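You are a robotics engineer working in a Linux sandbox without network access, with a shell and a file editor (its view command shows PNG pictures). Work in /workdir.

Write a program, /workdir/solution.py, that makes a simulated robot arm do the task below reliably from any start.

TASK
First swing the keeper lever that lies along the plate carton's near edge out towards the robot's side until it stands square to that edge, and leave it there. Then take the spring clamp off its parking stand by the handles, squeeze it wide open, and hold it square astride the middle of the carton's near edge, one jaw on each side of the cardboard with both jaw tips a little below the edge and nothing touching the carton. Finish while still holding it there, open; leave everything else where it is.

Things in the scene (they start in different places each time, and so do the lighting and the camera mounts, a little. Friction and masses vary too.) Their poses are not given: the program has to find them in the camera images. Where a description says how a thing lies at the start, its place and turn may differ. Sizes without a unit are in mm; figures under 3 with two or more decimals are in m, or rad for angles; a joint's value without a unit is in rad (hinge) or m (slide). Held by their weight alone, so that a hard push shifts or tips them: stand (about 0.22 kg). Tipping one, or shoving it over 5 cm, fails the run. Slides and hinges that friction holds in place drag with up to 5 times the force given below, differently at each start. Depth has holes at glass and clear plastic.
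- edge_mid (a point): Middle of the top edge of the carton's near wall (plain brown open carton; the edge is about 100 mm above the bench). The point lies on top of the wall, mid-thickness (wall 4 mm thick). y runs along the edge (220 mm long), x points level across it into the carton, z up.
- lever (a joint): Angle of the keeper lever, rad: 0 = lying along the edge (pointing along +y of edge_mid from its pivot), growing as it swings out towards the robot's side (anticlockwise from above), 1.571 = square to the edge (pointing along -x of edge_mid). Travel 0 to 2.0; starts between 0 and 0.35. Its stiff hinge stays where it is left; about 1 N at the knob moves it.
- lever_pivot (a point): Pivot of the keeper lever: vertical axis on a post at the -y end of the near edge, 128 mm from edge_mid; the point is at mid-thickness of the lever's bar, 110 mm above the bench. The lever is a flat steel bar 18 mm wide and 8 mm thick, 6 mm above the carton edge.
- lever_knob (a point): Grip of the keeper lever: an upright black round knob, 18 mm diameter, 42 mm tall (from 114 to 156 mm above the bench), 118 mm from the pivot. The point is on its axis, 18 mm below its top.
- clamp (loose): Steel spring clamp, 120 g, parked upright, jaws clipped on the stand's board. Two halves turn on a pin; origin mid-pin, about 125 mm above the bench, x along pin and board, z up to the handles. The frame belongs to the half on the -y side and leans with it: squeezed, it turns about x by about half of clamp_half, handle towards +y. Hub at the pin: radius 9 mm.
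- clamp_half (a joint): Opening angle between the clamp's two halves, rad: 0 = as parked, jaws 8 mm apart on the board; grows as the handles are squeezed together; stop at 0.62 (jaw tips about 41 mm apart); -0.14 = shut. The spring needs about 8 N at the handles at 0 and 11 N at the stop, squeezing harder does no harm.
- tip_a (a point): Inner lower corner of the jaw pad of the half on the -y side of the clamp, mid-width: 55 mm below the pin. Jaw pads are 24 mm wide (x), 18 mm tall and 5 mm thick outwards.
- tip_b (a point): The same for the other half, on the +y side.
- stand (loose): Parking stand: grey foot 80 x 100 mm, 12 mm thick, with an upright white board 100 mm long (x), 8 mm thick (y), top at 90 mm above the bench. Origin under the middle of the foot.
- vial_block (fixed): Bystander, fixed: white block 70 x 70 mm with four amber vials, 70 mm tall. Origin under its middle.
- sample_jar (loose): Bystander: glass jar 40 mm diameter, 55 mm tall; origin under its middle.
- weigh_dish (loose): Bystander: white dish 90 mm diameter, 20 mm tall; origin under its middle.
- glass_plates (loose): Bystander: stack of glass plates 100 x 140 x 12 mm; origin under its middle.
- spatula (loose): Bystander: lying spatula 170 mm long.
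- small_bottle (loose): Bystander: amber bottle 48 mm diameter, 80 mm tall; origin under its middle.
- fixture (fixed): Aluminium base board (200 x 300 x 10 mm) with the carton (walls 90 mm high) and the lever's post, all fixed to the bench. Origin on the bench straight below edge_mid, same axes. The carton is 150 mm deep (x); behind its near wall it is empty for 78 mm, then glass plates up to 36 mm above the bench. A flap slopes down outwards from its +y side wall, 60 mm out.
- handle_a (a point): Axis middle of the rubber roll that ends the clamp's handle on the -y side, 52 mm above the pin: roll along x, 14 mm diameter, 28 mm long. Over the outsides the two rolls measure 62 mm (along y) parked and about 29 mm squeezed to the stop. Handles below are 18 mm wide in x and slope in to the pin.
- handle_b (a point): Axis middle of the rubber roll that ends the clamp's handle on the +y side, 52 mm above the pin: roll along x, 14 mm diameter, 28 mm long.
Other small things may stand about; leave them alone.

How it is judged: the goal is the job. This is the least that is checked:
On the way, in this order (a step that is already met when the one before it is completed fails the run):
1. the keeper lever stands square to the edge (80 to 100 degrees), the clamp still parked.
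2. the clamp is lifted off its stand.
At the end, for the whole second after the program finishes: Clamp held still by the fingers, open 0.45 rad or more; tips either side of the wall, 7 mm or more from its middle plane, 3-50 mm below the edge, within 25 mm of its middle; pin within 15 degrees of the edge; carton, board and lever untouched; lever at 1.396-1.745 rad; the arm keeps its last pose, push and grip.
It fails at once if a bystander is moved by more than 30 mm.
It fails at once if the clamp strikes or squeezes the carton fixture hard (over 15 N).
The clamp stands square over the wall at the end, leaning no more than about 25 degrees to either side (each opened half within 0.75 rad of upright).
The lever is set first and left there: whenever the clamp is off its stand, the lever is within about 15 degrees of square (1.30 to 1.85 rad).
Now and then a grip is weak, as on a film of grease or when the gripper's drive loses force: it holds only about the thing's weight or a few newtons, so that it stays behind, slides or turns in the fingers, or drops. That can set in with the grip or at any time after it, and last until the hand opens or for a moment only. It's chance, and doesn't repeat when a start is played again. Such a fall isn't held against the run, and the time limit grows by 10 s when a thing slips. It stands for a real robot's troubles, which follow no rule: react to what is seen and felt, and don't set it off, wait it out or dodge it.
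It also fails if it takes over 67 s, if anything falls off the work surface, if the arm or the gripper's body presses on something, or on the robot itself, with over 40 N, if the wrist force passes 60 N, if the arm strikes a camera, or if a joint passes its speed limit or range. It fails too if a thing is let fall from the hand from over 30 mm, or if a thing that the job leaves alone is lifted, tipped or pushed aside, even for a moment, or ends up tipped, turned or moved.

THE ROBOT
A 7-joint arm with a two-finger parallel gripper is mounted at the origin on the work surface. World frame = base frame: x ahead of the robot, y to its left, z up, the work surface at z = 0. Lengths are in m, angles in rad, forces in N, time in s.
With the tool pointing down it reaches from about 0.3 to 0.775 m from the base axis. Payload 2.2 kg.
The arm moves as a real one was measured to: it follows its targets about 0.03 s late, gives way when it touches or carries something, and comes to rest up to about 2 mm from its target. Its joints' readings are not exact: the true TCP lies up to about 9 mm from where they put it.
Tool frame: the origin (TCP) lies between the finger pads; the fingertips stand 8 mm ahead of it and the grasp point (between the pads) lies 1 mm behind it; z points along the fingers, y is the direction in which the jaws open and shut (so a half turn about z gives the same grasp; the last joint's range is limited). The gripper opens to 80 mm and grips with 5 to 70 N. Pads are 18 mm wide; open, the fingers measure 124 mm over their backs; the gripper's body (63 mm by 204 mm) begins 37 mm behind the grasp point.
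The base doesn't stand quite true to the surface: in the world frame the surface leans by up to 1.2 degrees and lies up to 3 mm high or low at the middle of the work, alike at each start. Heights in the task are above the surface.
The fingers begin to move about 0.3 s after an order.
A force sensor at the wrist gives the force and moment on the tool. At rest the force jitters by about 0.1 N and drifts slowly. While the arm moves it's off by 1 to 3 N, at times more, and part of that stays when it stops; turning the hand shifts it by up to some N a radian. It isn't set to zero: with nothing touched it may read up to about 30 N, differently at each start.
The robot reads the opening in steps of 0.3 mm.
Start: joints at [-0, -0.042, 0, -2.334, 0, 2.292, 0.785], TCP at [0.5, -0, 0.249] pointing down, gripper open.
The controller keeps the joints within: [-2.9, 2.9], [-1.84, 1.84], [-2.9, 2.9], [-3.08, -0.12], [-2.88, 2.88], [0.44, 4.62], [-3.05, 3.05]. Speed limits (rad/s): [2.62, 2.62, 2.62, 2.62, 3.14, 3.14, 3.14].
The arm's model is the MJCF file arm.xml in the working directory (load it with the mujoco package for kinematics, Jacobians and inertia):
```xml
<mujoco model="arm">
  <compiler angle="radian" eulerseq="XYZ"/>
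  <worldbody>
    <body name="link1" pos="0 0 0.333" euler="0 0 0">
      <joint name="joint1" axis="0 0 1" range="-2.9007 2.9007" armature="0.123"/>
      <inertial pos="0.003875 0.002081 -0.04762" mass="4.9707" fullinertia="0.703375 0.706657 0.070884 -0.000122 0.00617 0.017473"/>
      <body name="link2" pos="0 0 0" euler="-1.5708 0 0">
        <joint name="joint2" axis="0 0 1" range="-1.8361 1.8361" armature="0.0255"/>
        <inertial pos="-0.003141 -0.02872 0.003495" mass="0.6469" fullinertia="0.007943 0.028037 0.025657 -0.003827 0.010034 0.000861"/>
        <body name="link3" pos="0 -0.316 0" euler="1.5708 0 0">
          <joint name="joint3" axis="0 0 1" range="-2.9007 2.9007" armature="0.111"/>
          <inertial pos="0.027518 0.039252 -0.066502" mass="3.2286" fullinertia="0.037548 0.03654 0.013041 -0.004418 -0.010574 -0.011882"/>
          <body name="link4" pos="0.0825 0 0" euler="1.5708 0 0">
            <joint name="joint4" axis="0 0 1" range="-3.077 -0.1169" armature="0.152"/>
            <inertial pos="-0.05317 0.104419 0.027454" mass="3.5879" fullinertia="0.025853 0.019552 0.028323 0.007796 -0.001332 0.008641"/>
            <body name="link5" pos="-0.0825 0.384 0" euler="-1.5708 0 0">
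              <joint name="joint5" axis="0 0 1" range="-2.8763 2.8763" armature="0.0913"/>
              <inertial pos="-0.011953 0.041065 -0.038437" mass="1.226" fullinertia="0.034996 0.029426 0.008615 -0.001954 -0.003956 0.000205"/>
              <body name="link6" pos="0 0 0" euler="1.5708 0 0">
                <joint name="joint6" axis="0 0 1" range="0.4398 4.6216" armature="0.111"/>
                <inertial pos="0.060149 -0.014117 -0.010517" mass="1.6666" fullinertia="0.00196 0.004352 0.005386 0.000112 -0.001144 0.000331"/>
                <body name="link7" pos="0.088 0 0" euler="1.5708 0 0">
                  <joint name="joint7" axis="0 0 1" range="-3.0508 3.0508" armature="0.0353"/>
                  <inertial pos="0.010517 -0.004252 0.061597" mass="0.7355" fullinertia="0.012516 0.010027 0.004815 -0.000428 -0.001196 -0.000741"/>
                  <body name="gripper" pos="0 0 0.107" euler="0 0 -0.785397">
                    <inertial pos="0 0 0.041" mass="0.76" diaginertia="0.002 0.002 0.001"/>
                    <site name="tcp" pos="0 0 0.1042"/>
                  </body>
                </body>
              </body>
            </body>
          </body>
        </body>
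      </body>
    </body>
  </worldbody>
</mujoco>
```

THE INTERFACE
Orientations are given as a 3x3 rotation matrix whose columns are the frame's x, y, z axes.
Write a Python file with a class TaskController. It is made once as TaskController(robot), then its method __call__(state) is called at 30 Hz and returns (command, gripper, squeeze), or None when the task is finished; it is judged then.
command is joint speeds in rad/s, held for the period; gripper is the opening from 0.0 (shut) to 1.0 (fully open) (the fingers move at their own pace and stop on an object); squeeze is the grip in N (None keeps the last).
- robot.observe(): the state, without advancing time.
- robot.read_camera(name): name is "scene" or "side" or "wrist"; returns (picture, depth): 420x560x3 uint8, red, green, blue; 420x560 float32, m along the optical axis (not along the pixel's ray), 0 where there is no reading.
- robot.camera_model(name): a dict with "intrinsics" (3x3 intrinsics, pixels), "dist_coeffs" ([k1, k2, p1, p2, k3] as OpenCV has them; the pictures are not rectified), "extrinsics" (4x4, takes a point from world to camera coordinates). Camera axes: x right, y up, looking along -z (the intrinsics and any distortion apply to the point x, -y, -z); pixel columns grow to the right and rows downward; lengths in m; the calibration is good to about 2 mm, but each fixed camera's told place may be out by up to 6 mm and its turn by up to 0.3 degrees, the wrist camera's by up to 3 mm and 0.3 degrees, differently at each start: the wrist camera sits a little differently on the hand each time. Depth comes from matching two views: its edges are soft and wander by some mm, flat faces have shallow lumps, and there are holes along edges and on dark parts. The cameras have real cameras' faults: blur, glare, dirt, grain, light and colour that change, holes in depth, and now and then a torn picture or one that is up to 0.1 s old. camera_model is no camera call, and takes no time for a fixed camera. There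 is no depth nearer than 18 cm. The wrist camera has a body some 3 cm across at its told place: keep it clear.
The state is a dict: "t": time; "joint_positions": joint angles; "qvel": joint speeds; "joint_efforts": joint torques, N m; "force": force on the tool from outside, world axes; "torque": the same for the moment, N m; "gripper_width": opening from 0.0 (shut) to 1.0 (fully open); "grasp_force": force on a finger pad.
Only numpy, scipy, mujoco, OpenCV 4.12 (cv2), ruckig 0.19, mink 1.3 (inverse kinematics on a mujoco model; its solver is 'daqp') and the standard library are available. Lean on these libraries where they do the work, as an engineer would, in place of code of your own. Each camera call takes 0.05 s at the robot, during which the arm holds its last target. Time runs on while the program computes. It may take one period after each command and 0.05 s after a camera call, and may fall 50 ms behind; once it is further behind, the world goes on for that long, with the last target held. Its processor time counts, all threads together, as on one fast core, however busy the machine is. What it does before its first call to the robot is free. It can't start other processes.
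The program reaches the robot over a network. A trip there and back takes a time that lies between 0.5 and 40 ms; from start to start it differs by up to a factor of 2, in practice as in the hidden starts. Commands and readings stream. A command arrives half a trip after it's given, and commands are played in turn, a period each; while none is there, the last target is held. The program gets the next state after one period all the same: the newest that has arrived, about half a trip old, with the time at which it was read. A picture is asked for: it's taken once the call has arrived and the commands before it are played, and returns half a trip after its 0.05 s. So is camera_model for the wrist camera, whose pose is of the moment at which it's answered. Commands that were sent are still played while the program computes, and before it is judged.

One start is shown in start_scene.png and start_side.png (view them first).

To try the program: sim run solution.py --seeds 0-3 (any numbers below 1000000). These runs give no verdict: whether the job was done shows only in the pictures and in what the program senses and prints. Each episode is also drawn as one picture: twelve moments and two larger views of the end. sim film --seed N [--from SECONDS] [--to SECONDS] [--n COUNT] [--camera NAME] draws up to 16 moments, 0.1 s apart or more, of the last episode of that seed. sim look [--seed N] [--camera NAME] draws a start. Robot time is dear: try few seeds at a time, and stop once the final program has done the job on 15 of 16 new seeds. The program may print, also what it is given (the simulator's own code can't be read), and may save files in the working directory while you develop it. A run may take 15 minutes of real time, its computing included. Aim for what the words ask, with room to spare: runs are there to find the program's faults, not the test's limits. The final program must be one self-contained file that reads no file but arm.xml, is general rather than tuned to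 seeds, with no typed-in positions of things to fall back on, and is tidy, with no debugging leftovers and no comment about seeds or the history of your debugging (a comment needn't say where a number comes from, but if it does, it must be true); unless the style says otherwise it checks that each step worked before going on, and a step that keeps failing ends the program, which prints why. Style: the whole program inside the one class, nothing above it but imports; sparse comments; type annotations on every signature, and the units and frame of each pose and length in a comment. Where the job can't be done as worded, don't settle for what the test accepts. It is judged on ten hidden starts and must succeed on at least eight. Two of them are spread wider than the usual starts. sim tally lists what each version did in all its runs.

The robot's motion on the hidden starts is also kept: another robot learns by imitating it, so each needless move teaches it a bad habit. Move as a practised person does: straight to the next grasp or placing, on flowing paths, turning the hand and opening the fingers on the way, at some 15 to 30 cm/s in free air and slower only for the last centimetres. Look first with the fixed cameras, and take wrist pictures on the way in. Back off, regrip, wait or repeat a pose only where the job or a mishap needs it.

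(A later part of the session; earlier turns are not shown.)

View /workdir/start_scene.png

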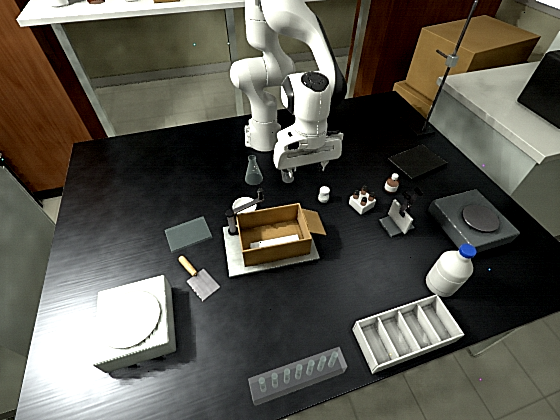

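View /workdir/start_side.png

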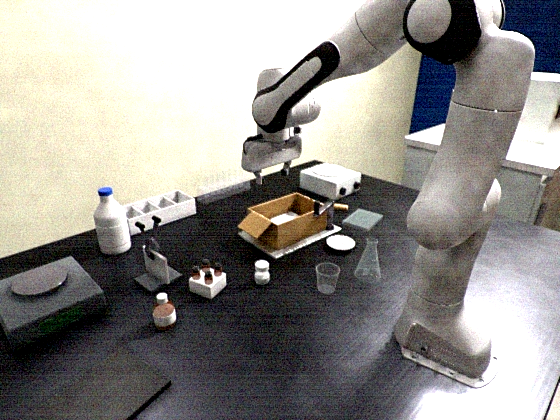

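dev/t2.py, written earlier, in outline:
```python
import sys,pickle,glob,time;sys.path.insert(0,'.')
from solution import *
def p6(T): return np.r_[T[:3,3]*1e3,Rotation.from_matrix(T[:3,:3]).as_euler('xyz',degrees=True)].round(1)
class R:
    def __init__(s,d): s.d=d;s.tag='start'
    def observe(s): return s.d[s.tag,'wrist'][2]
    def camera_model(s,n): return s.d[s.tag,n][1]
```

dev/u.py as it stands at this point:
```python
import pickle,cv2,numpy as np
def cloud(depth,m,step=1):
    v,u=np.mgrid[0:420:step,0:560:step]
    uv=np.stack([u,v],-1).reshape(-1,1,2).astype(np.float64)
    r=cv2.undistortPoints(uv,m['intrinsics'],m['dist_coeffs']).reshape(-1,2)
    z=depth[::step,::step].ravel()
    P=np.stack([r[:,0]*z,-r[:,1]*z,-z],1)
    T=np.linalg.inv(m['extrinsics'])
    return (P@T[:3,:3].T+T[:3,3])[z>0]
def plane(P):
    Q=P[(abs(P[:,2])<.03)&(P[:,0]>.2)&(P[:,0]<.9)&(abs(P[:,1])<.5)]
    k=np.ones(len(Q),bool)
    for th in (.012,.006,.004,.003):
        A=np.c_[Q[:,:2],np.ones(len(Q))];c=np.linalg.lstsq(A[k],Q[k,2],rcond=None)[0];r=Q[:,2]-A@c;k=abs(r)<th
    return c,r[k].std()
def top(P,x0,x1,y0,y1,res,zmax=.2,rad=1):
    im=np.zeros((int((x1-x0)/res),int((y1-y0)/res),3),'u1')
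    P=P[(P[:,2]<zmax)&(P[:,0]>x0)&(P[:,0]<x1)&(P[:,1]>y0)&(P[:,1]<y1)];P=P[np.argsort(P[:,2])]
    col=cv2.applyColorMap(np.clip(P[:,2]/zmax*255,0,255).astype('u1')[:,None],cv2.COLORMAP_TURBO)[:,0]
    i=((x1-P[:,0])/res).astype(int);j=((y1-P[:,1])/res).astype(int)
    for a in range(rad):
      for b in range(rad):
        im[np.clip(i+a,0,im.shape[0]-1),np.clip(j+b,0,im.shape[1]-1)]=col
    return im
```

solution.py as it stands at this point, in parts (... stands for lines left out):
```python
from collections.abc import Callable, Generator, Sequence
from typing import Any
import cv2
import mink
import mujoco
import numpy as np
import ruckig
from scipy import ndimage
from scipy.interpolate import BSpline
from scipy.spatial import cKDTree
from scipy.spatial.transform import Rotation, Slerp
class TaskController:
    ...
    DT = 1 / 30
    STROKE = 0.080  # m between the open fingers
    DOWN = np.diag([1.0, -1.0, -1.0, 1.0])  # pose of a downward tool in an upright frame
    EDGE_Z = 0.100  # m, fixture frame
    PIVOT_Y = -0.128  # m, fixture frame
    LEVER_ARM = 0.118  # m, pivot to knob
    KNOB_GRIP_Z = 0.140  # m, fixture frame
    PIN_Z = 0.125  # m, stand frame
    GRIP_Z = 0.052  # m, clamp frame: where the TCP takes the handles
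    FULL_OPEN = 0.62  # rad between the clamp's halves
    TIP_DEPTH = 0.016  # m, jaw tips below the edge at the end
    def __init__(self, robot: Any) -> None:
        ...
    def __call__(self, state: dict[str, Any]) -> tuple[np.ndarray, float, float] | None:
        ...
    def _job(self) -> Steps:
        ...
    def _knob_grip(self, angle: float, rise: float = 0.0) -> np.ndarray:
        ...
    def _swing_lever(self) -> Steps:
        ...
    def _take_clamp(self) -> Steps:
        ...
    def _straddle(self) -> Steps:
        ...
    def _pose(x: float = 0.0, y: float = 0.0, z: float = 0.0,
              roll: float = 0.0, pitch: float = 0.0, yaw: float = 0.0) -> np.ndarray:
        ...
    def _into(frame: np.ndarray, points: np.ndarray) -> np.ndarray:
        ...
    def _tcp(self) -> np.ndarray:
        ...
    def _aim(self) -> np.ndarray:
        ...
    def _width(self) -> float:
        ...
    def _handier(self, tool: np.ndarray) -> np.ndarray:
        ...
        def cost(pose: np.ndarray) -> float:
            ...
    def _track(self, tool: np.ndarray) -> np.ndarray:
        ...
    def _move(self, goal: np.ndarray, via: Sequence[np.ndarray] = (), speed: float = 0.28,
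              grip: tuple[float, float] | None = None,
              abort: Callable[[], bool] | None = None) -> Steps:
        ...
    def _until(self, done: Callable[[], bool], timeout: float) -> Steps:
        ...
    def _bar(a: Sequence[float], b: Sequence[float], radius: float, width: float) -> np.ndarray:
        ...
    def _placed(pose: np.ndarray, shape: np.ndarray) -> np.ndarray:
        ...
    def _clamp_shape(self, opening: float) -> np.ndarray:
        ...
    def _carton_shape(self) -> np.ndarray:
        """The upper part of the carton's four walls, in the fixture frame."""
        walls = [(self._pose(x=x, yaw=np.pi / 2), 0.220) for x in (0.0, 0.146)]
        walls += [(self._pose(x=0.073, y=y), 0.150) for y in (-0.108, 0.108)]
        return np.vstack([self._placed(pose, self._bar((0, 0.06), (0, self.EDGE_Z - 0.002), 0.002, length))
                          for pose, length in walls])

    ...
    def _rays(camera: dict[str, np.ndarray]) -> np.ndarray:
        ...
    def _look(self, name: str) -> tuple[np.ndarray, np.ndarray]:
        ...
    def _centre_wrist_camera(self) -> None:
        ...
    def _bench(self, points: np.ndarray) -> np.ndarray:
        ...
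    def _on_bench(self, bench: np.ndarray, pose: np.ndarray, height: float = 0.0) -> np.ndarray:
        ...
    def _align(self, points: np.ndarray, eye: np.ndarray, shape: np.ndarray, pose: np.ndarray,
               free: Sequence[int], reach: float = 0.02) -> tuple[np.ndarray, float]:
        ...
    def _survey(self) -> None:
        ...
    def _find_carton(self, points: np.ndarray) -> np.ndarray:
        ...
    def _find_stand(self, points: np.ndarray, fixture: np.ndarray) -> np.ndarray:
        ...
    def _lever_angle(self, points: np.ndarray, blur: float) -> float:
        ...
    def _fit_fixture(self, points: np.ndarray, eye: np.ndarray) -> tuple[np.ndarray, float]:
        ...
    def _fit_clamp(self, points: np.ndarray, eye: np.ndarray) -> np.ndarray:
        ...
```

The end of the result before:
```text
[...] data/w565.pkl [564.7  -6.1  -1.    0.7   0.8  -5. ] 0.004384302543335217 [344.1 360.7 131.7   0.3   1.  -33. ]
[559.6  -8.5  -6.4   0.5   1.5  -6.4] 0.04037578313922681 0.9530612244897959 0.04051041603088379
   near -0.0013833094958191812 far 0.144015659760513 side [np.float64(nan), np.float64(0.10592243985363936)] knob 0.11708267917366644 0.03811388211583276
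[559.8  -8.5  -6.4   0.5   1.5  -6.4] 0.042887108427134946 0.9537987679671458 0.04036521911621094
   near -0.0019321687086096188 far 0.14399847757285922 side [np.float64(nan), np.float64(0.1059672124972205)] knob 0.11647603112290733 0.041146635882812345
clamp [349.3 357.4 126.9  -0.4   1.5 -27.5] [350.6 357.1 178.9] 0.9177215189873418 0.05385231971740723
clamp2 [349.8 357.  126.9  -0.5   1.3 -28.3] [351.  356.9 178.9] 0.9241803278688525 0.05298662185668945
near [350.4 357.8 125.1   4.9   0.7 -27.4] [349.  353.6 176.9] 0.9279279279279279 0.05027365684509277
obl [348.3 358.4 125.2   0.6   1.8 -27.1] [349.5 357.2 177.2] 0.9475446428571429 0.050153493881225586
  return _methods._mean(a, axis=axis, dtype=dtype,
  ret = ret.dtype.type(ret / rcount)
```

```bash
cd /workdir; sed -i 's/for x in (0.0, 0.146)/for x in (0.0, 0.148)/; s/0\.073/0.074/g' solution.py
cat > dev/tail.py <<'E'


import pickle, time, os
_Base = TaskController
class _Rec:
    def __init__(s, r): s.r=r; s.shots=[]
    def observe(s): return s.r.observe()
    def camera_model(s,n): return s.r.camera_model(n)
    def read_camera(s,n):
        im=s.r.read_camera(n); s.shots.append((n,im,s.r.observe())); return im
def _p6(T): return np.r_[T[:3,3]*1e3,Rotation.from_matrix(T[:3,:3]).as_euler('xyz',degrees=True)].round(1).tolist()
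class TaskController(_Base):
    def __init__(s, robot):
        s.log=[]; s.ev=[]; super().__init__(_Rec(robot))
    def __call__(s, st):
        try: out=super().__call__(st)
        except Exception:
            import traceback; print(traceback.format_exc()); out=None
        s.log.append((st,s.target.q.copy(),s.opening,s.squeeze))
        if out is None or st['t']>64:
            name='%03d_%03d'%(abs(s.cameras['scene']['extrinsics'][0,3]*1e4)%1000,abs(s.cameras['side']['extrinsics'][0,3]*1e4)%1000)
            pickle.dump(dict(log=s.log,shots=s.robot.shots,cams=s.cameras,ev=s.ev,mount=s.mount),open(f'/workdir/data/r{name}.pkl','wb'))
            print('saved',name,'w=%.1f'%(s._width()*1e3))
        return out
def _wrap(n):
    def f(s,*a,**k):
        r=getattr(_Base,n)(s,*a,**k)
        fm=lambda x:_p6(x) if isinstance(x,np.ndarray) and x.shape==(4,4) else (round(float(x),3) if np.isscalar(x) else x)
        s.ev.append((s.state['t'],n,r))
        print('%.2f'%s.state['t'],n,*([fm(x) for x in r] if isinstance(r,tuple) else [fm(r)]),'sh %.2f'%getattr(s,'_sh',0)); return r
    setattr(TaskController,n,f)
def _al(s,*a,**k):
    r=_Base._align(s,*a,**k); s._sh=r[1]; return r
TaskController._align=_al
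for _n in dir(_Base):
    if _n.startswith('_fit'): _wrap(_n)
E
cat > dev/run.sh <<'E'
cd /workdir; cat solution.py dev/tail.py > dev/dbg.py; sim run dev/dbg.py --seeds $1
E
sh dev/run.sh 0-1
```

```text
seed 0: ran (14.67 s, 0.09 s of it while the program computed)
  peaks (forces smoothed over 0.04 s; joint_speed as a share of its limit): {'wrist_N': 6.88, 'joint_speed': 0.59}
  printed:
    1.96 _fit_fixture [549.6, -30.4, -5.6, 0.5, 1.3, -13.9] 0.284 sh 0.94
    7.72 _fit_clamp [381.5, 357.9, 127.8, 0.5, 1.6, 29.0] sh 0.89
    11.86 _fit_fixture [547.5, -29.6, -5.0, 0.4, 1.7, -13.9] 1.496 sh 0.97
    saved 542_299 w=26.2
seed 1: ran (14.04 s, 0.19 s of it while the program computed)
  peaks (forces smoothed over 0.04 s; joint_speed as a share of its limit): {'wrist_N': 8.32, 'joint_speed': 0.59}
  printed:
    1.90 _fit_fixture [529.5, -144.8, -7.1, 1.2, 1.1, 12.7] 0.104 sh 0.97
    7.60 _fit_clamp [526.9, 146.2, 122.3, 0.1, 1.4, 1.4] sh 0.89
    11.23 _fit_fixture [529.5, -144.8, -6.9, 1.2, 1.1, 12.7] 0.135 sh 0.96
    saved 811_485 w=26.2
seed 0 drawn, picture: /workdir/pics/film_13_0.png
seed 1 drawn, picture: /workdir/pics/film_13_1.png
2 run
```

View /workdir/pics/film_13_0.png

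```bash
cd /workdir; cat > dev/lg.py <<'E'
from t2 import *
m=mink.Configuration(mujoco.MjModel.from_xml_path('arm.xml'))
def fk(q): m.update(q);return m.get_transform_frame_to_world('tcp','site').as_matrix()
if __name__=='__main__':
  d=pickle.load(open(f'data/r{sys.argv[1]}.pkl','rb'));t0,t1,k=float(sys.argv[2]),float(sys.argv[3]),int(sys.argv[4])
  f0=d['log'][0][0]['force']
  for st,q,o,sq in [l for l in d['log'] if t0<=l[0]['t']<=t1][::k]:
    T=fk(st['joint_positions']);print('%.2f'%st['t'],p6(T)[[0,1,2,5]],((fk(q)-T)[:3,3]*1e3).round(1),'cmd %.0f w %.1f g %.1f'%(o*1e3,st['gripper_width']*80,st['grasp_force']),(st['force']-f0).round(1),(st['torque']@T[:3,:3]).round(2))
E
cat > dev/sh.py <<'E'
from u import *
import sys
rows=[]
for n in sys.argv[1:]:
    d=pickle.load(open(f'data/r{n}.pkl','rb'));S=[s for s in d['shots'] if s[0]=='wrist'][-4:]
    rows.append(np.hstack([s[1][0][...,::-1] for s in S]));rows.append(np.hstack([cv2.applyColorMap(np.clip((s[1][1]-.1)/.3*255,0,255).astype('u1'),cv2.COLORMAP_TURBO) for s in S]))
cv2.imwrite('pics/a.png',np.vstack(rows))
E
python dev/lg.py 542_299 0 20 4; python dev/sh.py 542_299 811_485
```

View /workdir/pics/a.png

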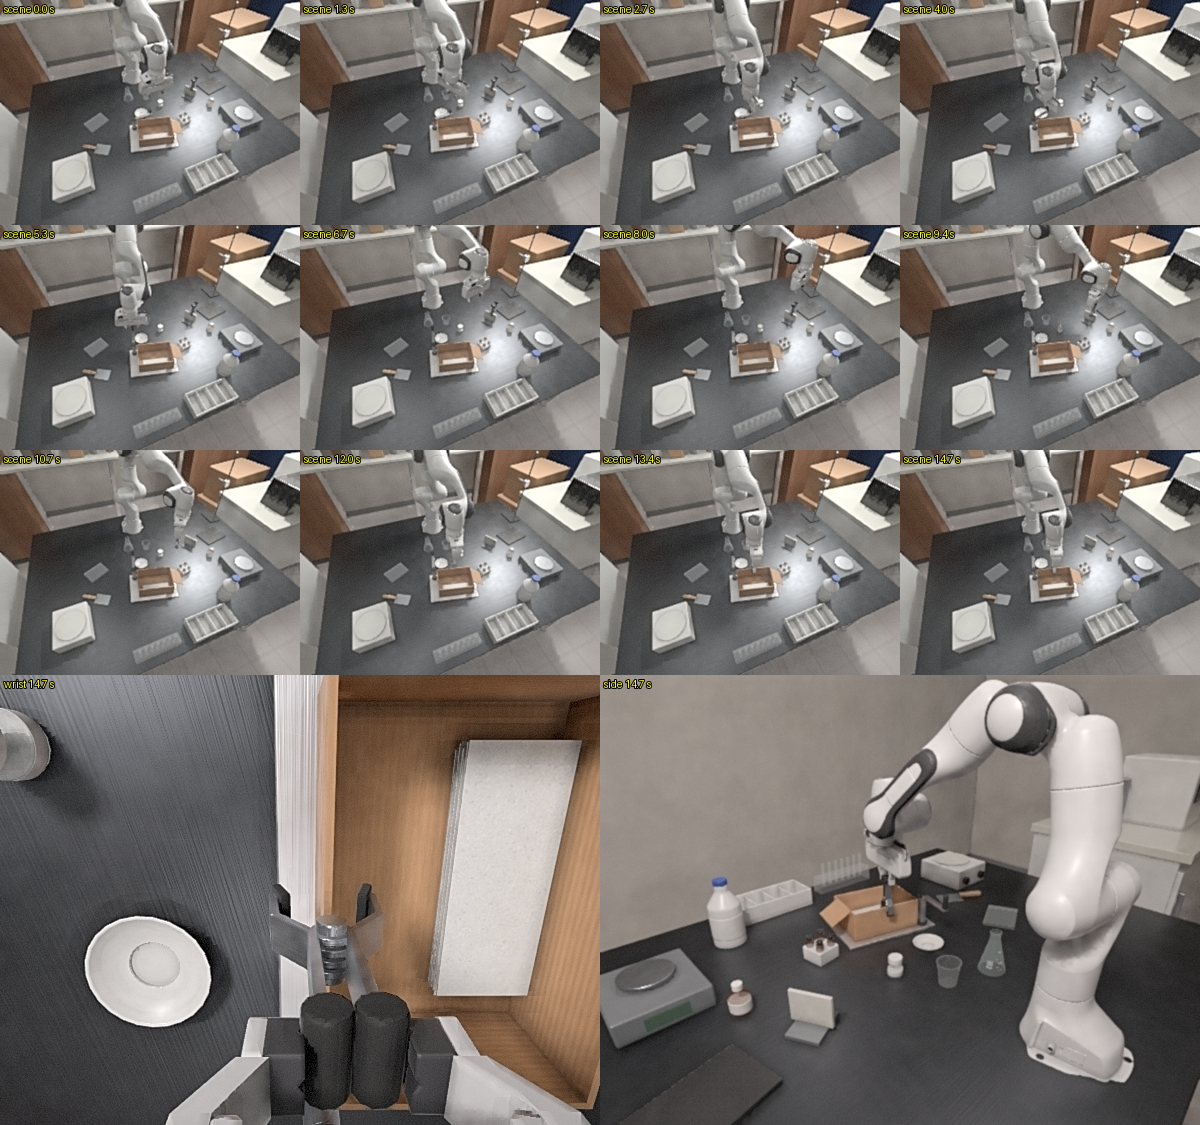

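```text
0.01 [499.4   0.  248.9   0. ] [-0. -0.  0.] cmd 45 w 80.1 g 0.0 [0. 0. 0.] [0.27 0.21 0.02]
0.42 [499.4   0.  248.9  -0. ] [ 0.2 -0.3  0.3] cmd 45 w 80.1 g 0.0 [ 0.1 -0.   0. ] [0.28 0.21 0.02]
0.56 [499.5  -0.5 249.1  -1.9] [ 1.  -1.5  1.3] cmd 45 w 80.1 g 0.0 [-0.5  0.9 -0.8] [ 0.32  0.17 -0.01]
0.69 [501.   -3.2 250.9  -7.6] [ 1.6 -2.2  2. ] cmd 45 w 75.3 g 0.0 [-0.7  0.9 -0.3] [ 0.36  0.13 -0.06]
0.82 [503.1  -7.8 254.2 -17.4] [ 2.3 -2.5  2.4] cmd 45 w 62.8 g 0.0 [-0.5  0.  -0.1] [ 0.34  0.05 -0.05]
0.96 [506.5 -13.3 258.2 -29.6] [ 2.2 -2.5  2.5] cmd 45 w 49.4 g 0.0 [-0.3 -0.3 -0.4] [ 0.35 -0.06 -0.06]
1.09 [509.9 -18.8 262.3 -42.2] [ 2.1 -2.5  2.5] cmd 45 w 45.3 g 0.0 [ 0.6  0.2 -0.2] [ 0.34 -0.17 -0.08]
1.23 [513.1 -24.3 266.4 -54.7] [ 2.1 -2.5  2.5] cmd 45 w 45.0 g 0.0 [ 1.1 -0.2 -0.2] [ 0.29 -0.27 -0.1 ]
1.36 [516.4 -29.9 270.5 -67.3] [ 1.9 -2.2  2.3] cmd 45 w 45.0 g 0.0 [ 0.7  1.2 -1.1] [ 0.24 -0.38 -0.13]
1.49 [519.4 -34.9 274.3 -78.4] [ 1.3 -1.4  1.7] cmd 45 w 45.0 g 0.0 [ 1.4 -0.3 -0.1] [ 0.18 -0.44 -0.13]
1.62 [521.6 -38.1 277.  -86.1] [ 0.6 -0.6  0.8] cmd 45 w 45.0 g 0.0 [ 1.2 -0.4  0.6] [ 0.15 -0.47 -0.14]
1.76 [522.6 -39.5 278.2 -89.6] [ 0.  -0.   0.2] cmd 45 w 45.0 g 0.0 [ 1.1 -0.9 -0.8] [ 0.13 -0.5  -0.15]
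1.89 [522.8 -39.7 278.3 -90.2] [-0.1  0.2  0. ] cmd 45 w 45.0 g 0.0 [ 1.3 -0.8 -0.3] [ 0.1  -0.49 -0.15]
2.09 [522.8 -39.8 278.2 -90.3] [-0.2  0.3 -2.1] cmd 45 w 45.0 g 0.0 [ 1.1 -1.  -0.5] [ 0.11 -0.49 -0.15]
2.23 [522.4 -39.8 275.  -90.3] [ -0.2   0.3 -10. ] cmd 45 w 45.0 g 0.0 [ 0.2 -1.   1.1] [ 0.09 -0.49 -0.15]
2.36 [521.7 -39.8 260.  -90. ] [ -0.5   0.5 -18. ] cmd 45 w 45.0 g 0.0 [ 0.4 -0.6  0.9] [ 0.11 -0.49 -0.16]
2.49 [520.2 -39.6 231.  -89.4] [ -0.3   0.5 -20. ] cmd 45 w 45.0 g 0.0 [-0.1 -1.2 -0.2] [ 0.11 -0.47 -0.16]
2.62 [518.9 -39.4 197.2 -88.8] [ -0.4   0.5 -18.2] cmd 45 w 45.0 g 0.0 [ 1.  -1.6 -0.3] [ 0.14 -0.49 -0.16]
2.76 [517.7 -39.2 166.1 -88.2] [ -0.2   0.5 -12.8] cmd 45 w 45.0 g 0.0 [ 1.9  0.3 -1.8] [ 0.14 -0.48 -0.17]
2.89 [517.2 -39.  143.7 -87.8] [-0.3  0.4 -4.7] cmd 0 w 45.0 g 0.0 [ 0.9 -1.8 -0.9] [ 0.16 -0.49 -0.15]
3.02 [517.4 -38.9 134.9 -87.6] [-0.6  0.3  0.2] cmd 0 w 45.0 g 0.0 [ 1.  -1.2 -0.8] [ 0.16 -0.49 -0.16]
3.16 [517.6 -38.8 134.9 -87.6] [-0.8  0.3  0.1] cmd 0 w 45.0 g 0.0 [ 0.9 -1.  -0.8] [ 0.12 -0.52 -0.15]
3.29 [517.7 -38.7 135.  -87.6] [-0.9  0.1 -0.1] cmd 0 w 37.3 g 0.0 [ 1.  -0.8 -0.3] [ 0.14 -0.51 -0.16]
3.42 [517.7 -38.8 135.  -87.6] [-0.9  0.2 -0.1] cmd 0 w 24.6 g 0.0 [ 1.1 -1.2 -0.1] [ 0.13 -0.47 -0.15]
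3.56 [517.  -38.7 134.9 -87.6] [-0.4  0.1  0. ] cmd 0 w 17.5 g 15.0 [ 0.8 -1.1 -0.2] [ 0.06 -0.43 -0.16]
3.69 [517.  -38.7 135.  -87.1] [-4.2 -0.3  0.1] cmd 0 w 17.5 g 15.0 [ 3.6 -0.8 -2.6] [ 0.62 -0.5   0.01]
3.83 [513.8 -39.2 134.8 -83.3] [-14.7  -1.8   0.4] cmd 0 w 17.5 g 15.0 [ 6.5 -1.5  0.2] [ 0.96 -0.28  0.12]
3.96 [496.4 -41.6 135.1 -74.2] [-18.4  -5.5   0.5] cmd 0 w 17.5 g 15.0 [ 5.4  0.7 -1.9] [ 1.16 -0.28  0.07]
4.09 [472.9 -49.1 135.4 -62.6] [-16.1  -9.1   0.5] cmd 0 w 17.5 g 15.0 [ 5.8  1.6 -2.5] [ 1.41 -0.33 -0.13]
4.22 [452.  -61.  135.5 -50.9] [-13.8 -12.4   0.5] cmd 0 w 17.5 g 15.0 [ 5.1  2.7 -2.2] [ 1.58 -0.39 -0.11]
4.36 [434.1 -76.8 135.6 -39.2] [-11.  -15.2   0.6] cmd 0 w 17.5 g 15.0 [ 3.5  5.3 -3.6] [ 1.69 -0.32 -0.14]
4.49 [420.  -95.8 135.5 -27.7] [ -7.1 -15.7   0.6] cmd 0 w 17.5 g 15.0 [ 2.7  7.  -3.1] [ 1.82 -0.2  -0.18]
4.62 [ 411.2 -114.1  135.3  -18.4] [ -2.9 -10.3   0.7] cmd 80 w 17.5 g 15.0 [ 1.2  6.1 -0.9] [ 1.79 -0.34 -0.28]
4.76 [ 408.  -123.5  135.2  -14.3] [-0.9 -4.4  0.7] cmd 80 w 17.5 g 15.0 [ 0.6  5.8 -1.9] [ 1.64 -0.14 -0.25]
4.89 [ 407.8 -124.3  135.2  -13.8] [-0.7 -3.8  0.7] cmd 80 w 17.5 g 15.0 [ 1.5  5.5 -2.9] [ 1.42  0.07 -0.18]
5.03 [ 407.7 -127.2  135.6  -14. ] [-0.6 -0.9  0.4] cmd 80 w 25.2 g 0.0 [ 0.4 -0.2 -0.2] [ 0.27  0.15 -0.  ]
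5.16 [ 407.4 -128.4  135.7  -14. ] [-0.3  0.3  2.6] cmd 80 w 38.3 g 0.0 [-0.3 -0.3 -0.6] [ 0.31  0.11 -0.01]
5.29 [ 408.3 -127.8  139.   -13.5] [-1.2  0.1 10.3] cmd 80 w 51.4 g 0.0 [ 0.8 -0.2 -1.5] [0.33 0.13 0.01]
5.42 [ 408.7 -126.9  154.1  -12.3] [-1.8  3.8 18. ] cmd 80 w 64.8 g 0.0 [ 0.1 -0.4 -2.1] [ 0.25  0.15 -0.01]
5.56 [ 408.6 -119.6  182.5  -10.2] [-2.5 15.3 17. ] cmd 80 w 77.2 g 0.0 [ 0.7 -1.9  0.8] [ 0.09  0.19 -0.  ]
5.69 [407.7 -94.6 211.6  -7.2] [-2.9 20.3  9.6] cmd 80 w 79.8 g 0.0 [ 0.9 -0.9  2.4] [0.15 0.2  0.  ]
5.83 [406.  -60.1 229.9  -4.3] [-2.5 19.5  7.4] cmd 80 w 80.1 g 0.0 [ 0.8 -1.   0.5] [0.25 0.18 0.02]
5.96 [404.3 -26.3 242.9  -1.6] [-2.3 20.7  7. ] cmd 80 w 80.1 g 0.0 [ 1.1 -0.3  0.6] [0.2  0.22 0.03]
6.09 [402.    9.3 254.1   1.1] [-1.4 21.   6.1] cmd 80 w 80.1 g 0.0 [ 0.8  0.3 -0.3] [0.19 0.23 0.06]
6.22 [400.4  45.7 263.7   3.9] [-1.3 20.8  5.2] cmd 80 w 80.1 g 0.0 [-1.1 -1.5  0.2] [0.19 0.23 0.04]
6.36 [398.8  81.9 271.8   6.6] [-1.2 21.2  4.7] cmd 80 w 80.1 g 0.0 [ 0.1 -0.7 -0.3] [0.16 0.29 0.06]
6.49 [396.2 118.4 279.8   9.4] [-0.1 21.4  3.3] cmd 80 w 80.1 g 0.0 [-1.4 -0.1 -1.3] [0.16 0.28 0.05]
6.62 [394.5 155.2 285.8  12.1] [-0.  21.5  3.2] cmd 80 w 80.1 g 0.0 [-0.7 -0.3  0.2] [0.13 0.29 0.07]
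6.76 [393.3 192.  291.   14.9] [-0.3 21.6  3.3] cmd 80 w 80.1 g 0.0 [-0.4 -0.6  0.2] [0.11 0.3  0.07]
6.89 [391.5 228.9 296.1  17.6] [ 0.  21.6  2.8] cmd 80 w 80.1 g 0.0 [-0.2 -0.8  1.7] [0.09 0.32 0.08]
7.03 [389.5 266.4 300.5  20.3] [ 0.5 21.2  2.7] cmd 80 w 80.1 g 0.0 [-0.  -0.9 -0. ] [0.05 0.31 0.08]
7.16 [387.9 303.  304.4  23. ] [ 0.7 18.6  2.4] cmd 80 w 80.1 g 0.0 [0.5 1.8 1.8] [0.06 0.37 0.08]
7.29 [386.6 334.7 307.4  25.3] [ 0.9 11.4  1.8] cmd 80 w 80.1 g 0.0 [-1.3  0.8 -0.6] [0.12 0.39 0.09]
7.42 [386.6 354.2 309.2  26.6] [0.5 4.3 1.2] cmd 80 w 80.1 g 0.0 [-0.9  1.6 -0.3] [0.12 0.43 0.09]
7.56 [387.  361.1 310.1  27.1] [-0.1  0.3  0.5] cmd 80 w 80.1 g 0.0 [ 0.   0.9 -0.1] [0.08 0.42 0.11]
7.76 [387.1 361.5 310.4  27.1] [-0.2 -0.1  0.1] cmd 80 w 80.1 g 0.0 [-0.   0.5 -0.4] [0.03 0.38 0.09]
7.89 [387.1 361.5 310.2  27.1] [-0.3 -0.2 -3.6] cmd 80 w 80.1 g 0.0 [0.2 0.4 0.2] [0.02 0.39 0.09]
8.03 [386.3 360.7 304.9  27.2] [  0.1   0.2 -12.3] cmd 80 w 80.1 g 0.0 [-0.4  0.1  0.8] [0.02 0.36 0.11]
8.16 [385.6 360.2 285.9  27.5] [  0.    0.1 -18.5] cmd 80 w 80.1 g 0.0 [-1.1 -0.2  1.1] [0.02 0.42 0.11]
8.29 [384.7 359.5 255.6  28. ] [  0.1   0.1 -18.5] cmd 80 w 80.1 g 0.0 [ 0.5 -0.1 -0.3] [0.02 0.4  0.09]
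8.43 [383.7 358.9 224.   28.4] [  0.2  -0.  -15.5] cmd 80 w 80.1 g 0.0 [-0.4 -0.4  0.3] [0.04 0.42 0.11]
8.56 [383.2 358.3 197.5  28.8] [ 0.1  0.1 -8.7] cmd 80 w 80.1 g 0.0 [-0.4 -0.5 -0.7] [0.03 0.43 0.11]
8.69 [383.2 358.3 182.2  29. ] [-0.1 -0.  -1.3] cmd 0 w 80.1 g 0.0 [-0.5 -0.1 -1.2] [0.06 0.44 0.1 ]
8.82 [383.3 358.4 179.4  29.1] [-0.3 -0.2  0.4] cmd 0 w 80.1 g 0.0 [-0.2  0.2 -0.3] [0.05 0.47 0.11]
8.96 [383.2 358.6 179.5  29.1] [-0.1 -0.4  0.3] cmd 0 w 77.8 g 0.0 [-0.1  0.2  0.1] [0.06 0.46 0.12]
9.09 [383.2 358.5 179.5  29.1] [-0.2 -0.3  0.3] cmd 0 w 66.0 g 0.0 [-0.7  0.1  0.1] [0.05 0.45 0.12]
9.22 [383.2 358.6 179.4  29.1] [-0.1 -0.3  0.4] cmd 0 w 53.0 g 8.6 [-0.6 -0.1 -1.5] [0.06 0.46 0.11]
9.36 [383.2 358.4 179.4  29.1] [-0.2 -0.2  0.4] cmd 0 w 39.9 g 9.6 [-0.4  0.3 -1.2] [0.05 0.45 0.11]
9.49 [383.2 358.5 179.4  29.1] [-0.2 -0.2  0.4] cmd 0 w 26.8 g 31.8 [-0.4 -0.  -1.2] [0.05 0.44 0.1 ]
9.62 [383.2 358.4 179.4  29.1] [-0.2 -0.2  2.8] cmd 0 w 26.2 g 50.0 [-0.2  0.2 -0.9] [0.05 0.46 0.11]
9.76 [383.6 358.8 182.1  29.5] [-0.5 -0.9 11.1] cmd 0 w 26.2 g 50.0 [-0.1  0.2 -2.6] [0.1  0.46 0.13]
9.89 [384.4 358.  197.   31.3] [ 1.5 -6.3 18.2] cmd 0 w 26.2 g 50.0 [-1.8  0.7 -3.2] [0.14 0.46 0.12]
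10.03 [388.7 347.9 224.2  34.2] [  8.  -20.8  10. ] cmd 0 w 26.2 g 50.0 [-2.1  5.  -2.6] [0.4  0.51 0.12]
10.16 [403.7 314.8 242.2  37.7] [  7.4 -20.7   1.2] cmd 0 w 26.2 g 50.0 [-1.4  1.9 -1.1] [0.03 0.46 0.12]
10.29 [419.7 278.4 244.7  41.5] [  6.3 -18.2   3.3] cmd 0 w 26.2 g 50.0 [-0.5 -0.6 -1.3] [-0.07  0.47  0.13]
10.43 [433.8 246.2 247.9  45.3] [  7.1 -20.2   2.4] cmd 0 w 26.2 g 50.0 [-0.4  1.  -1.1] [-0.01  0.52  0.13]
10.56 [448.4 211.2 250.5  49.1] [  7.4 -19.3   0.7] cmd 0 w 26.2 g 50.0 [-0.1 -0.  -0.8] [-0.11  0.48  0.15]
10.69 [462.7 176.6 250.6  52.8] [  8.1 -18.9   0.6] cmd 0 w 26.2 g 50.0 [ 0.7 -0.3  0.2] [-0.15  0.5   0.16]
10.82 [475.7 142.5 250.6  56.6] [ 10.1 -19.1  -0.1] cmd 0 w 26.2 g 50.0 [-1.5 -1.5 -1.7] [-0.14  0.46  0.15]
10.96 [490.9 108.4 249.6  60.3] [  9.9 -19.2  -0.3] cmd 0 w 26.2 g 50.0 [ 0.4  0.1 -1.8] [-0.21  0.49  0.15]
11.09 [506.   74.2 247.7  64.1] [  9.7 -19.1   0. ] cmd 0 w 26.2 g 50.0 [-0.6 -1.4 -1.6] [-0.23  0.47  0.15]
11.22 [520.9  40.2 246.   67.9] [  9.6 -18.8  -0.1] cmd 0 w 26.2 g 50.0 [-0.8  0.5 -1.1] [-0.29  0.45  0.14]
11.36 [535.1   7.2 243.9  71.4] [  7.9 -14.3   0.2] cmd 0 w 26.2 g 50.0 [-1.  -1.6 -1.2] [-0.35  0.38  0.14]
11.49 [546.5 -18.6 241.8  74.1] [ 4.4 -6.7  1. ] cmd 0 w 26.2 g 50.0 [-0.8 -0.9 -3.1] [-0.42  0.33  0.16]
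11.62 [552.7 -31.8 240.9  75.6] [ 1.5 -0.9  1.4] cmd 0 w 26.2 g 50.0 [-1.  -1.6 -0.9] [-0.43  0.3   0.13]
11.76 [554.3 -34.2 241.1  76. ] [0.3 0.6 1.2] cmd 0 w 26.2 g 50.0 [-0.7 -0.8 -1.2] [-0.39  0.37  0.14]
11.96 [554.4 -33.2 241.2  76.1] [ 0.2 -0.5 -0. ] cmd 0 w 26.2 g 50.0 [-0.4 -0.3 -1.6] [-0.36  0.42  0.15]
12.09 [554.  -33.4 239.7  76.1] [ 0.4 -0.1 -5.7] cmd 0 w 26.2 g 50.0 [-0.3 -0.2 -0.3] [-0.4   0.4   0.16]
12.22 [553.7 -33.2 230.5  76.1] [ 0.5 -0.2 -7.1] cmd 0 w 26.2 g 50.0 [-1.1 -0.2 -0.2] [-0.38  0.41  0.15]
12.36 [553.6 -33.1 217.6  76.2] [ 0.4 -0.2 -4.9] cmd 0 w 26.2 g 50.0 [-0.5  0.1 -2.1] [-0.35  0.42  0.15]
12.49 [553.5 -33.1 207.8  76.2] [ 0.3 -0.  -5.7] cmd 0 w 26.2 g 50.0 [-0.9  0.5 -0.8] [-0.39  0.4   0.16]
12.62 [553.1 -32.8 197.5  76.2] [ 0.5 -0.1 -6. ] cmd 0 w 26.2 g 50.0 [-1.3 -0.2 -1.2] [-0.36  0.42  0.14]
12.76 [553.  -32.7 186.6  76.2] [ 0.4 -0.1 -2.8] cmd 0 w 26.2 g 50.0 [-1.2 -0.2 -1.2] [-0.38  0.41  0.16]
12.89 [553.2 -32.8 180.6  76.2] [ 0.2 -0.1  1.8] cmd 0 w 26.2 g 50.0 [-1.2 -0.7 -2. ] [-0.37  0.42  0.15]
13.03 [553.4 -32.8 181.   76.2] [-0.  -0.1  1.3] cmd 0 w 26.2 g 50.0 [-0.7 -0.9 -1.1] [-0.4   0.4   0.16]
13.16 [553.4 -32.8 181.1  76.2] [-0.1 -0.1  1.2] cmd 0 w 26.2 g 50.0 [-0.8 -0.7 -1. ] [-0.4   0.4   0.15]
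```

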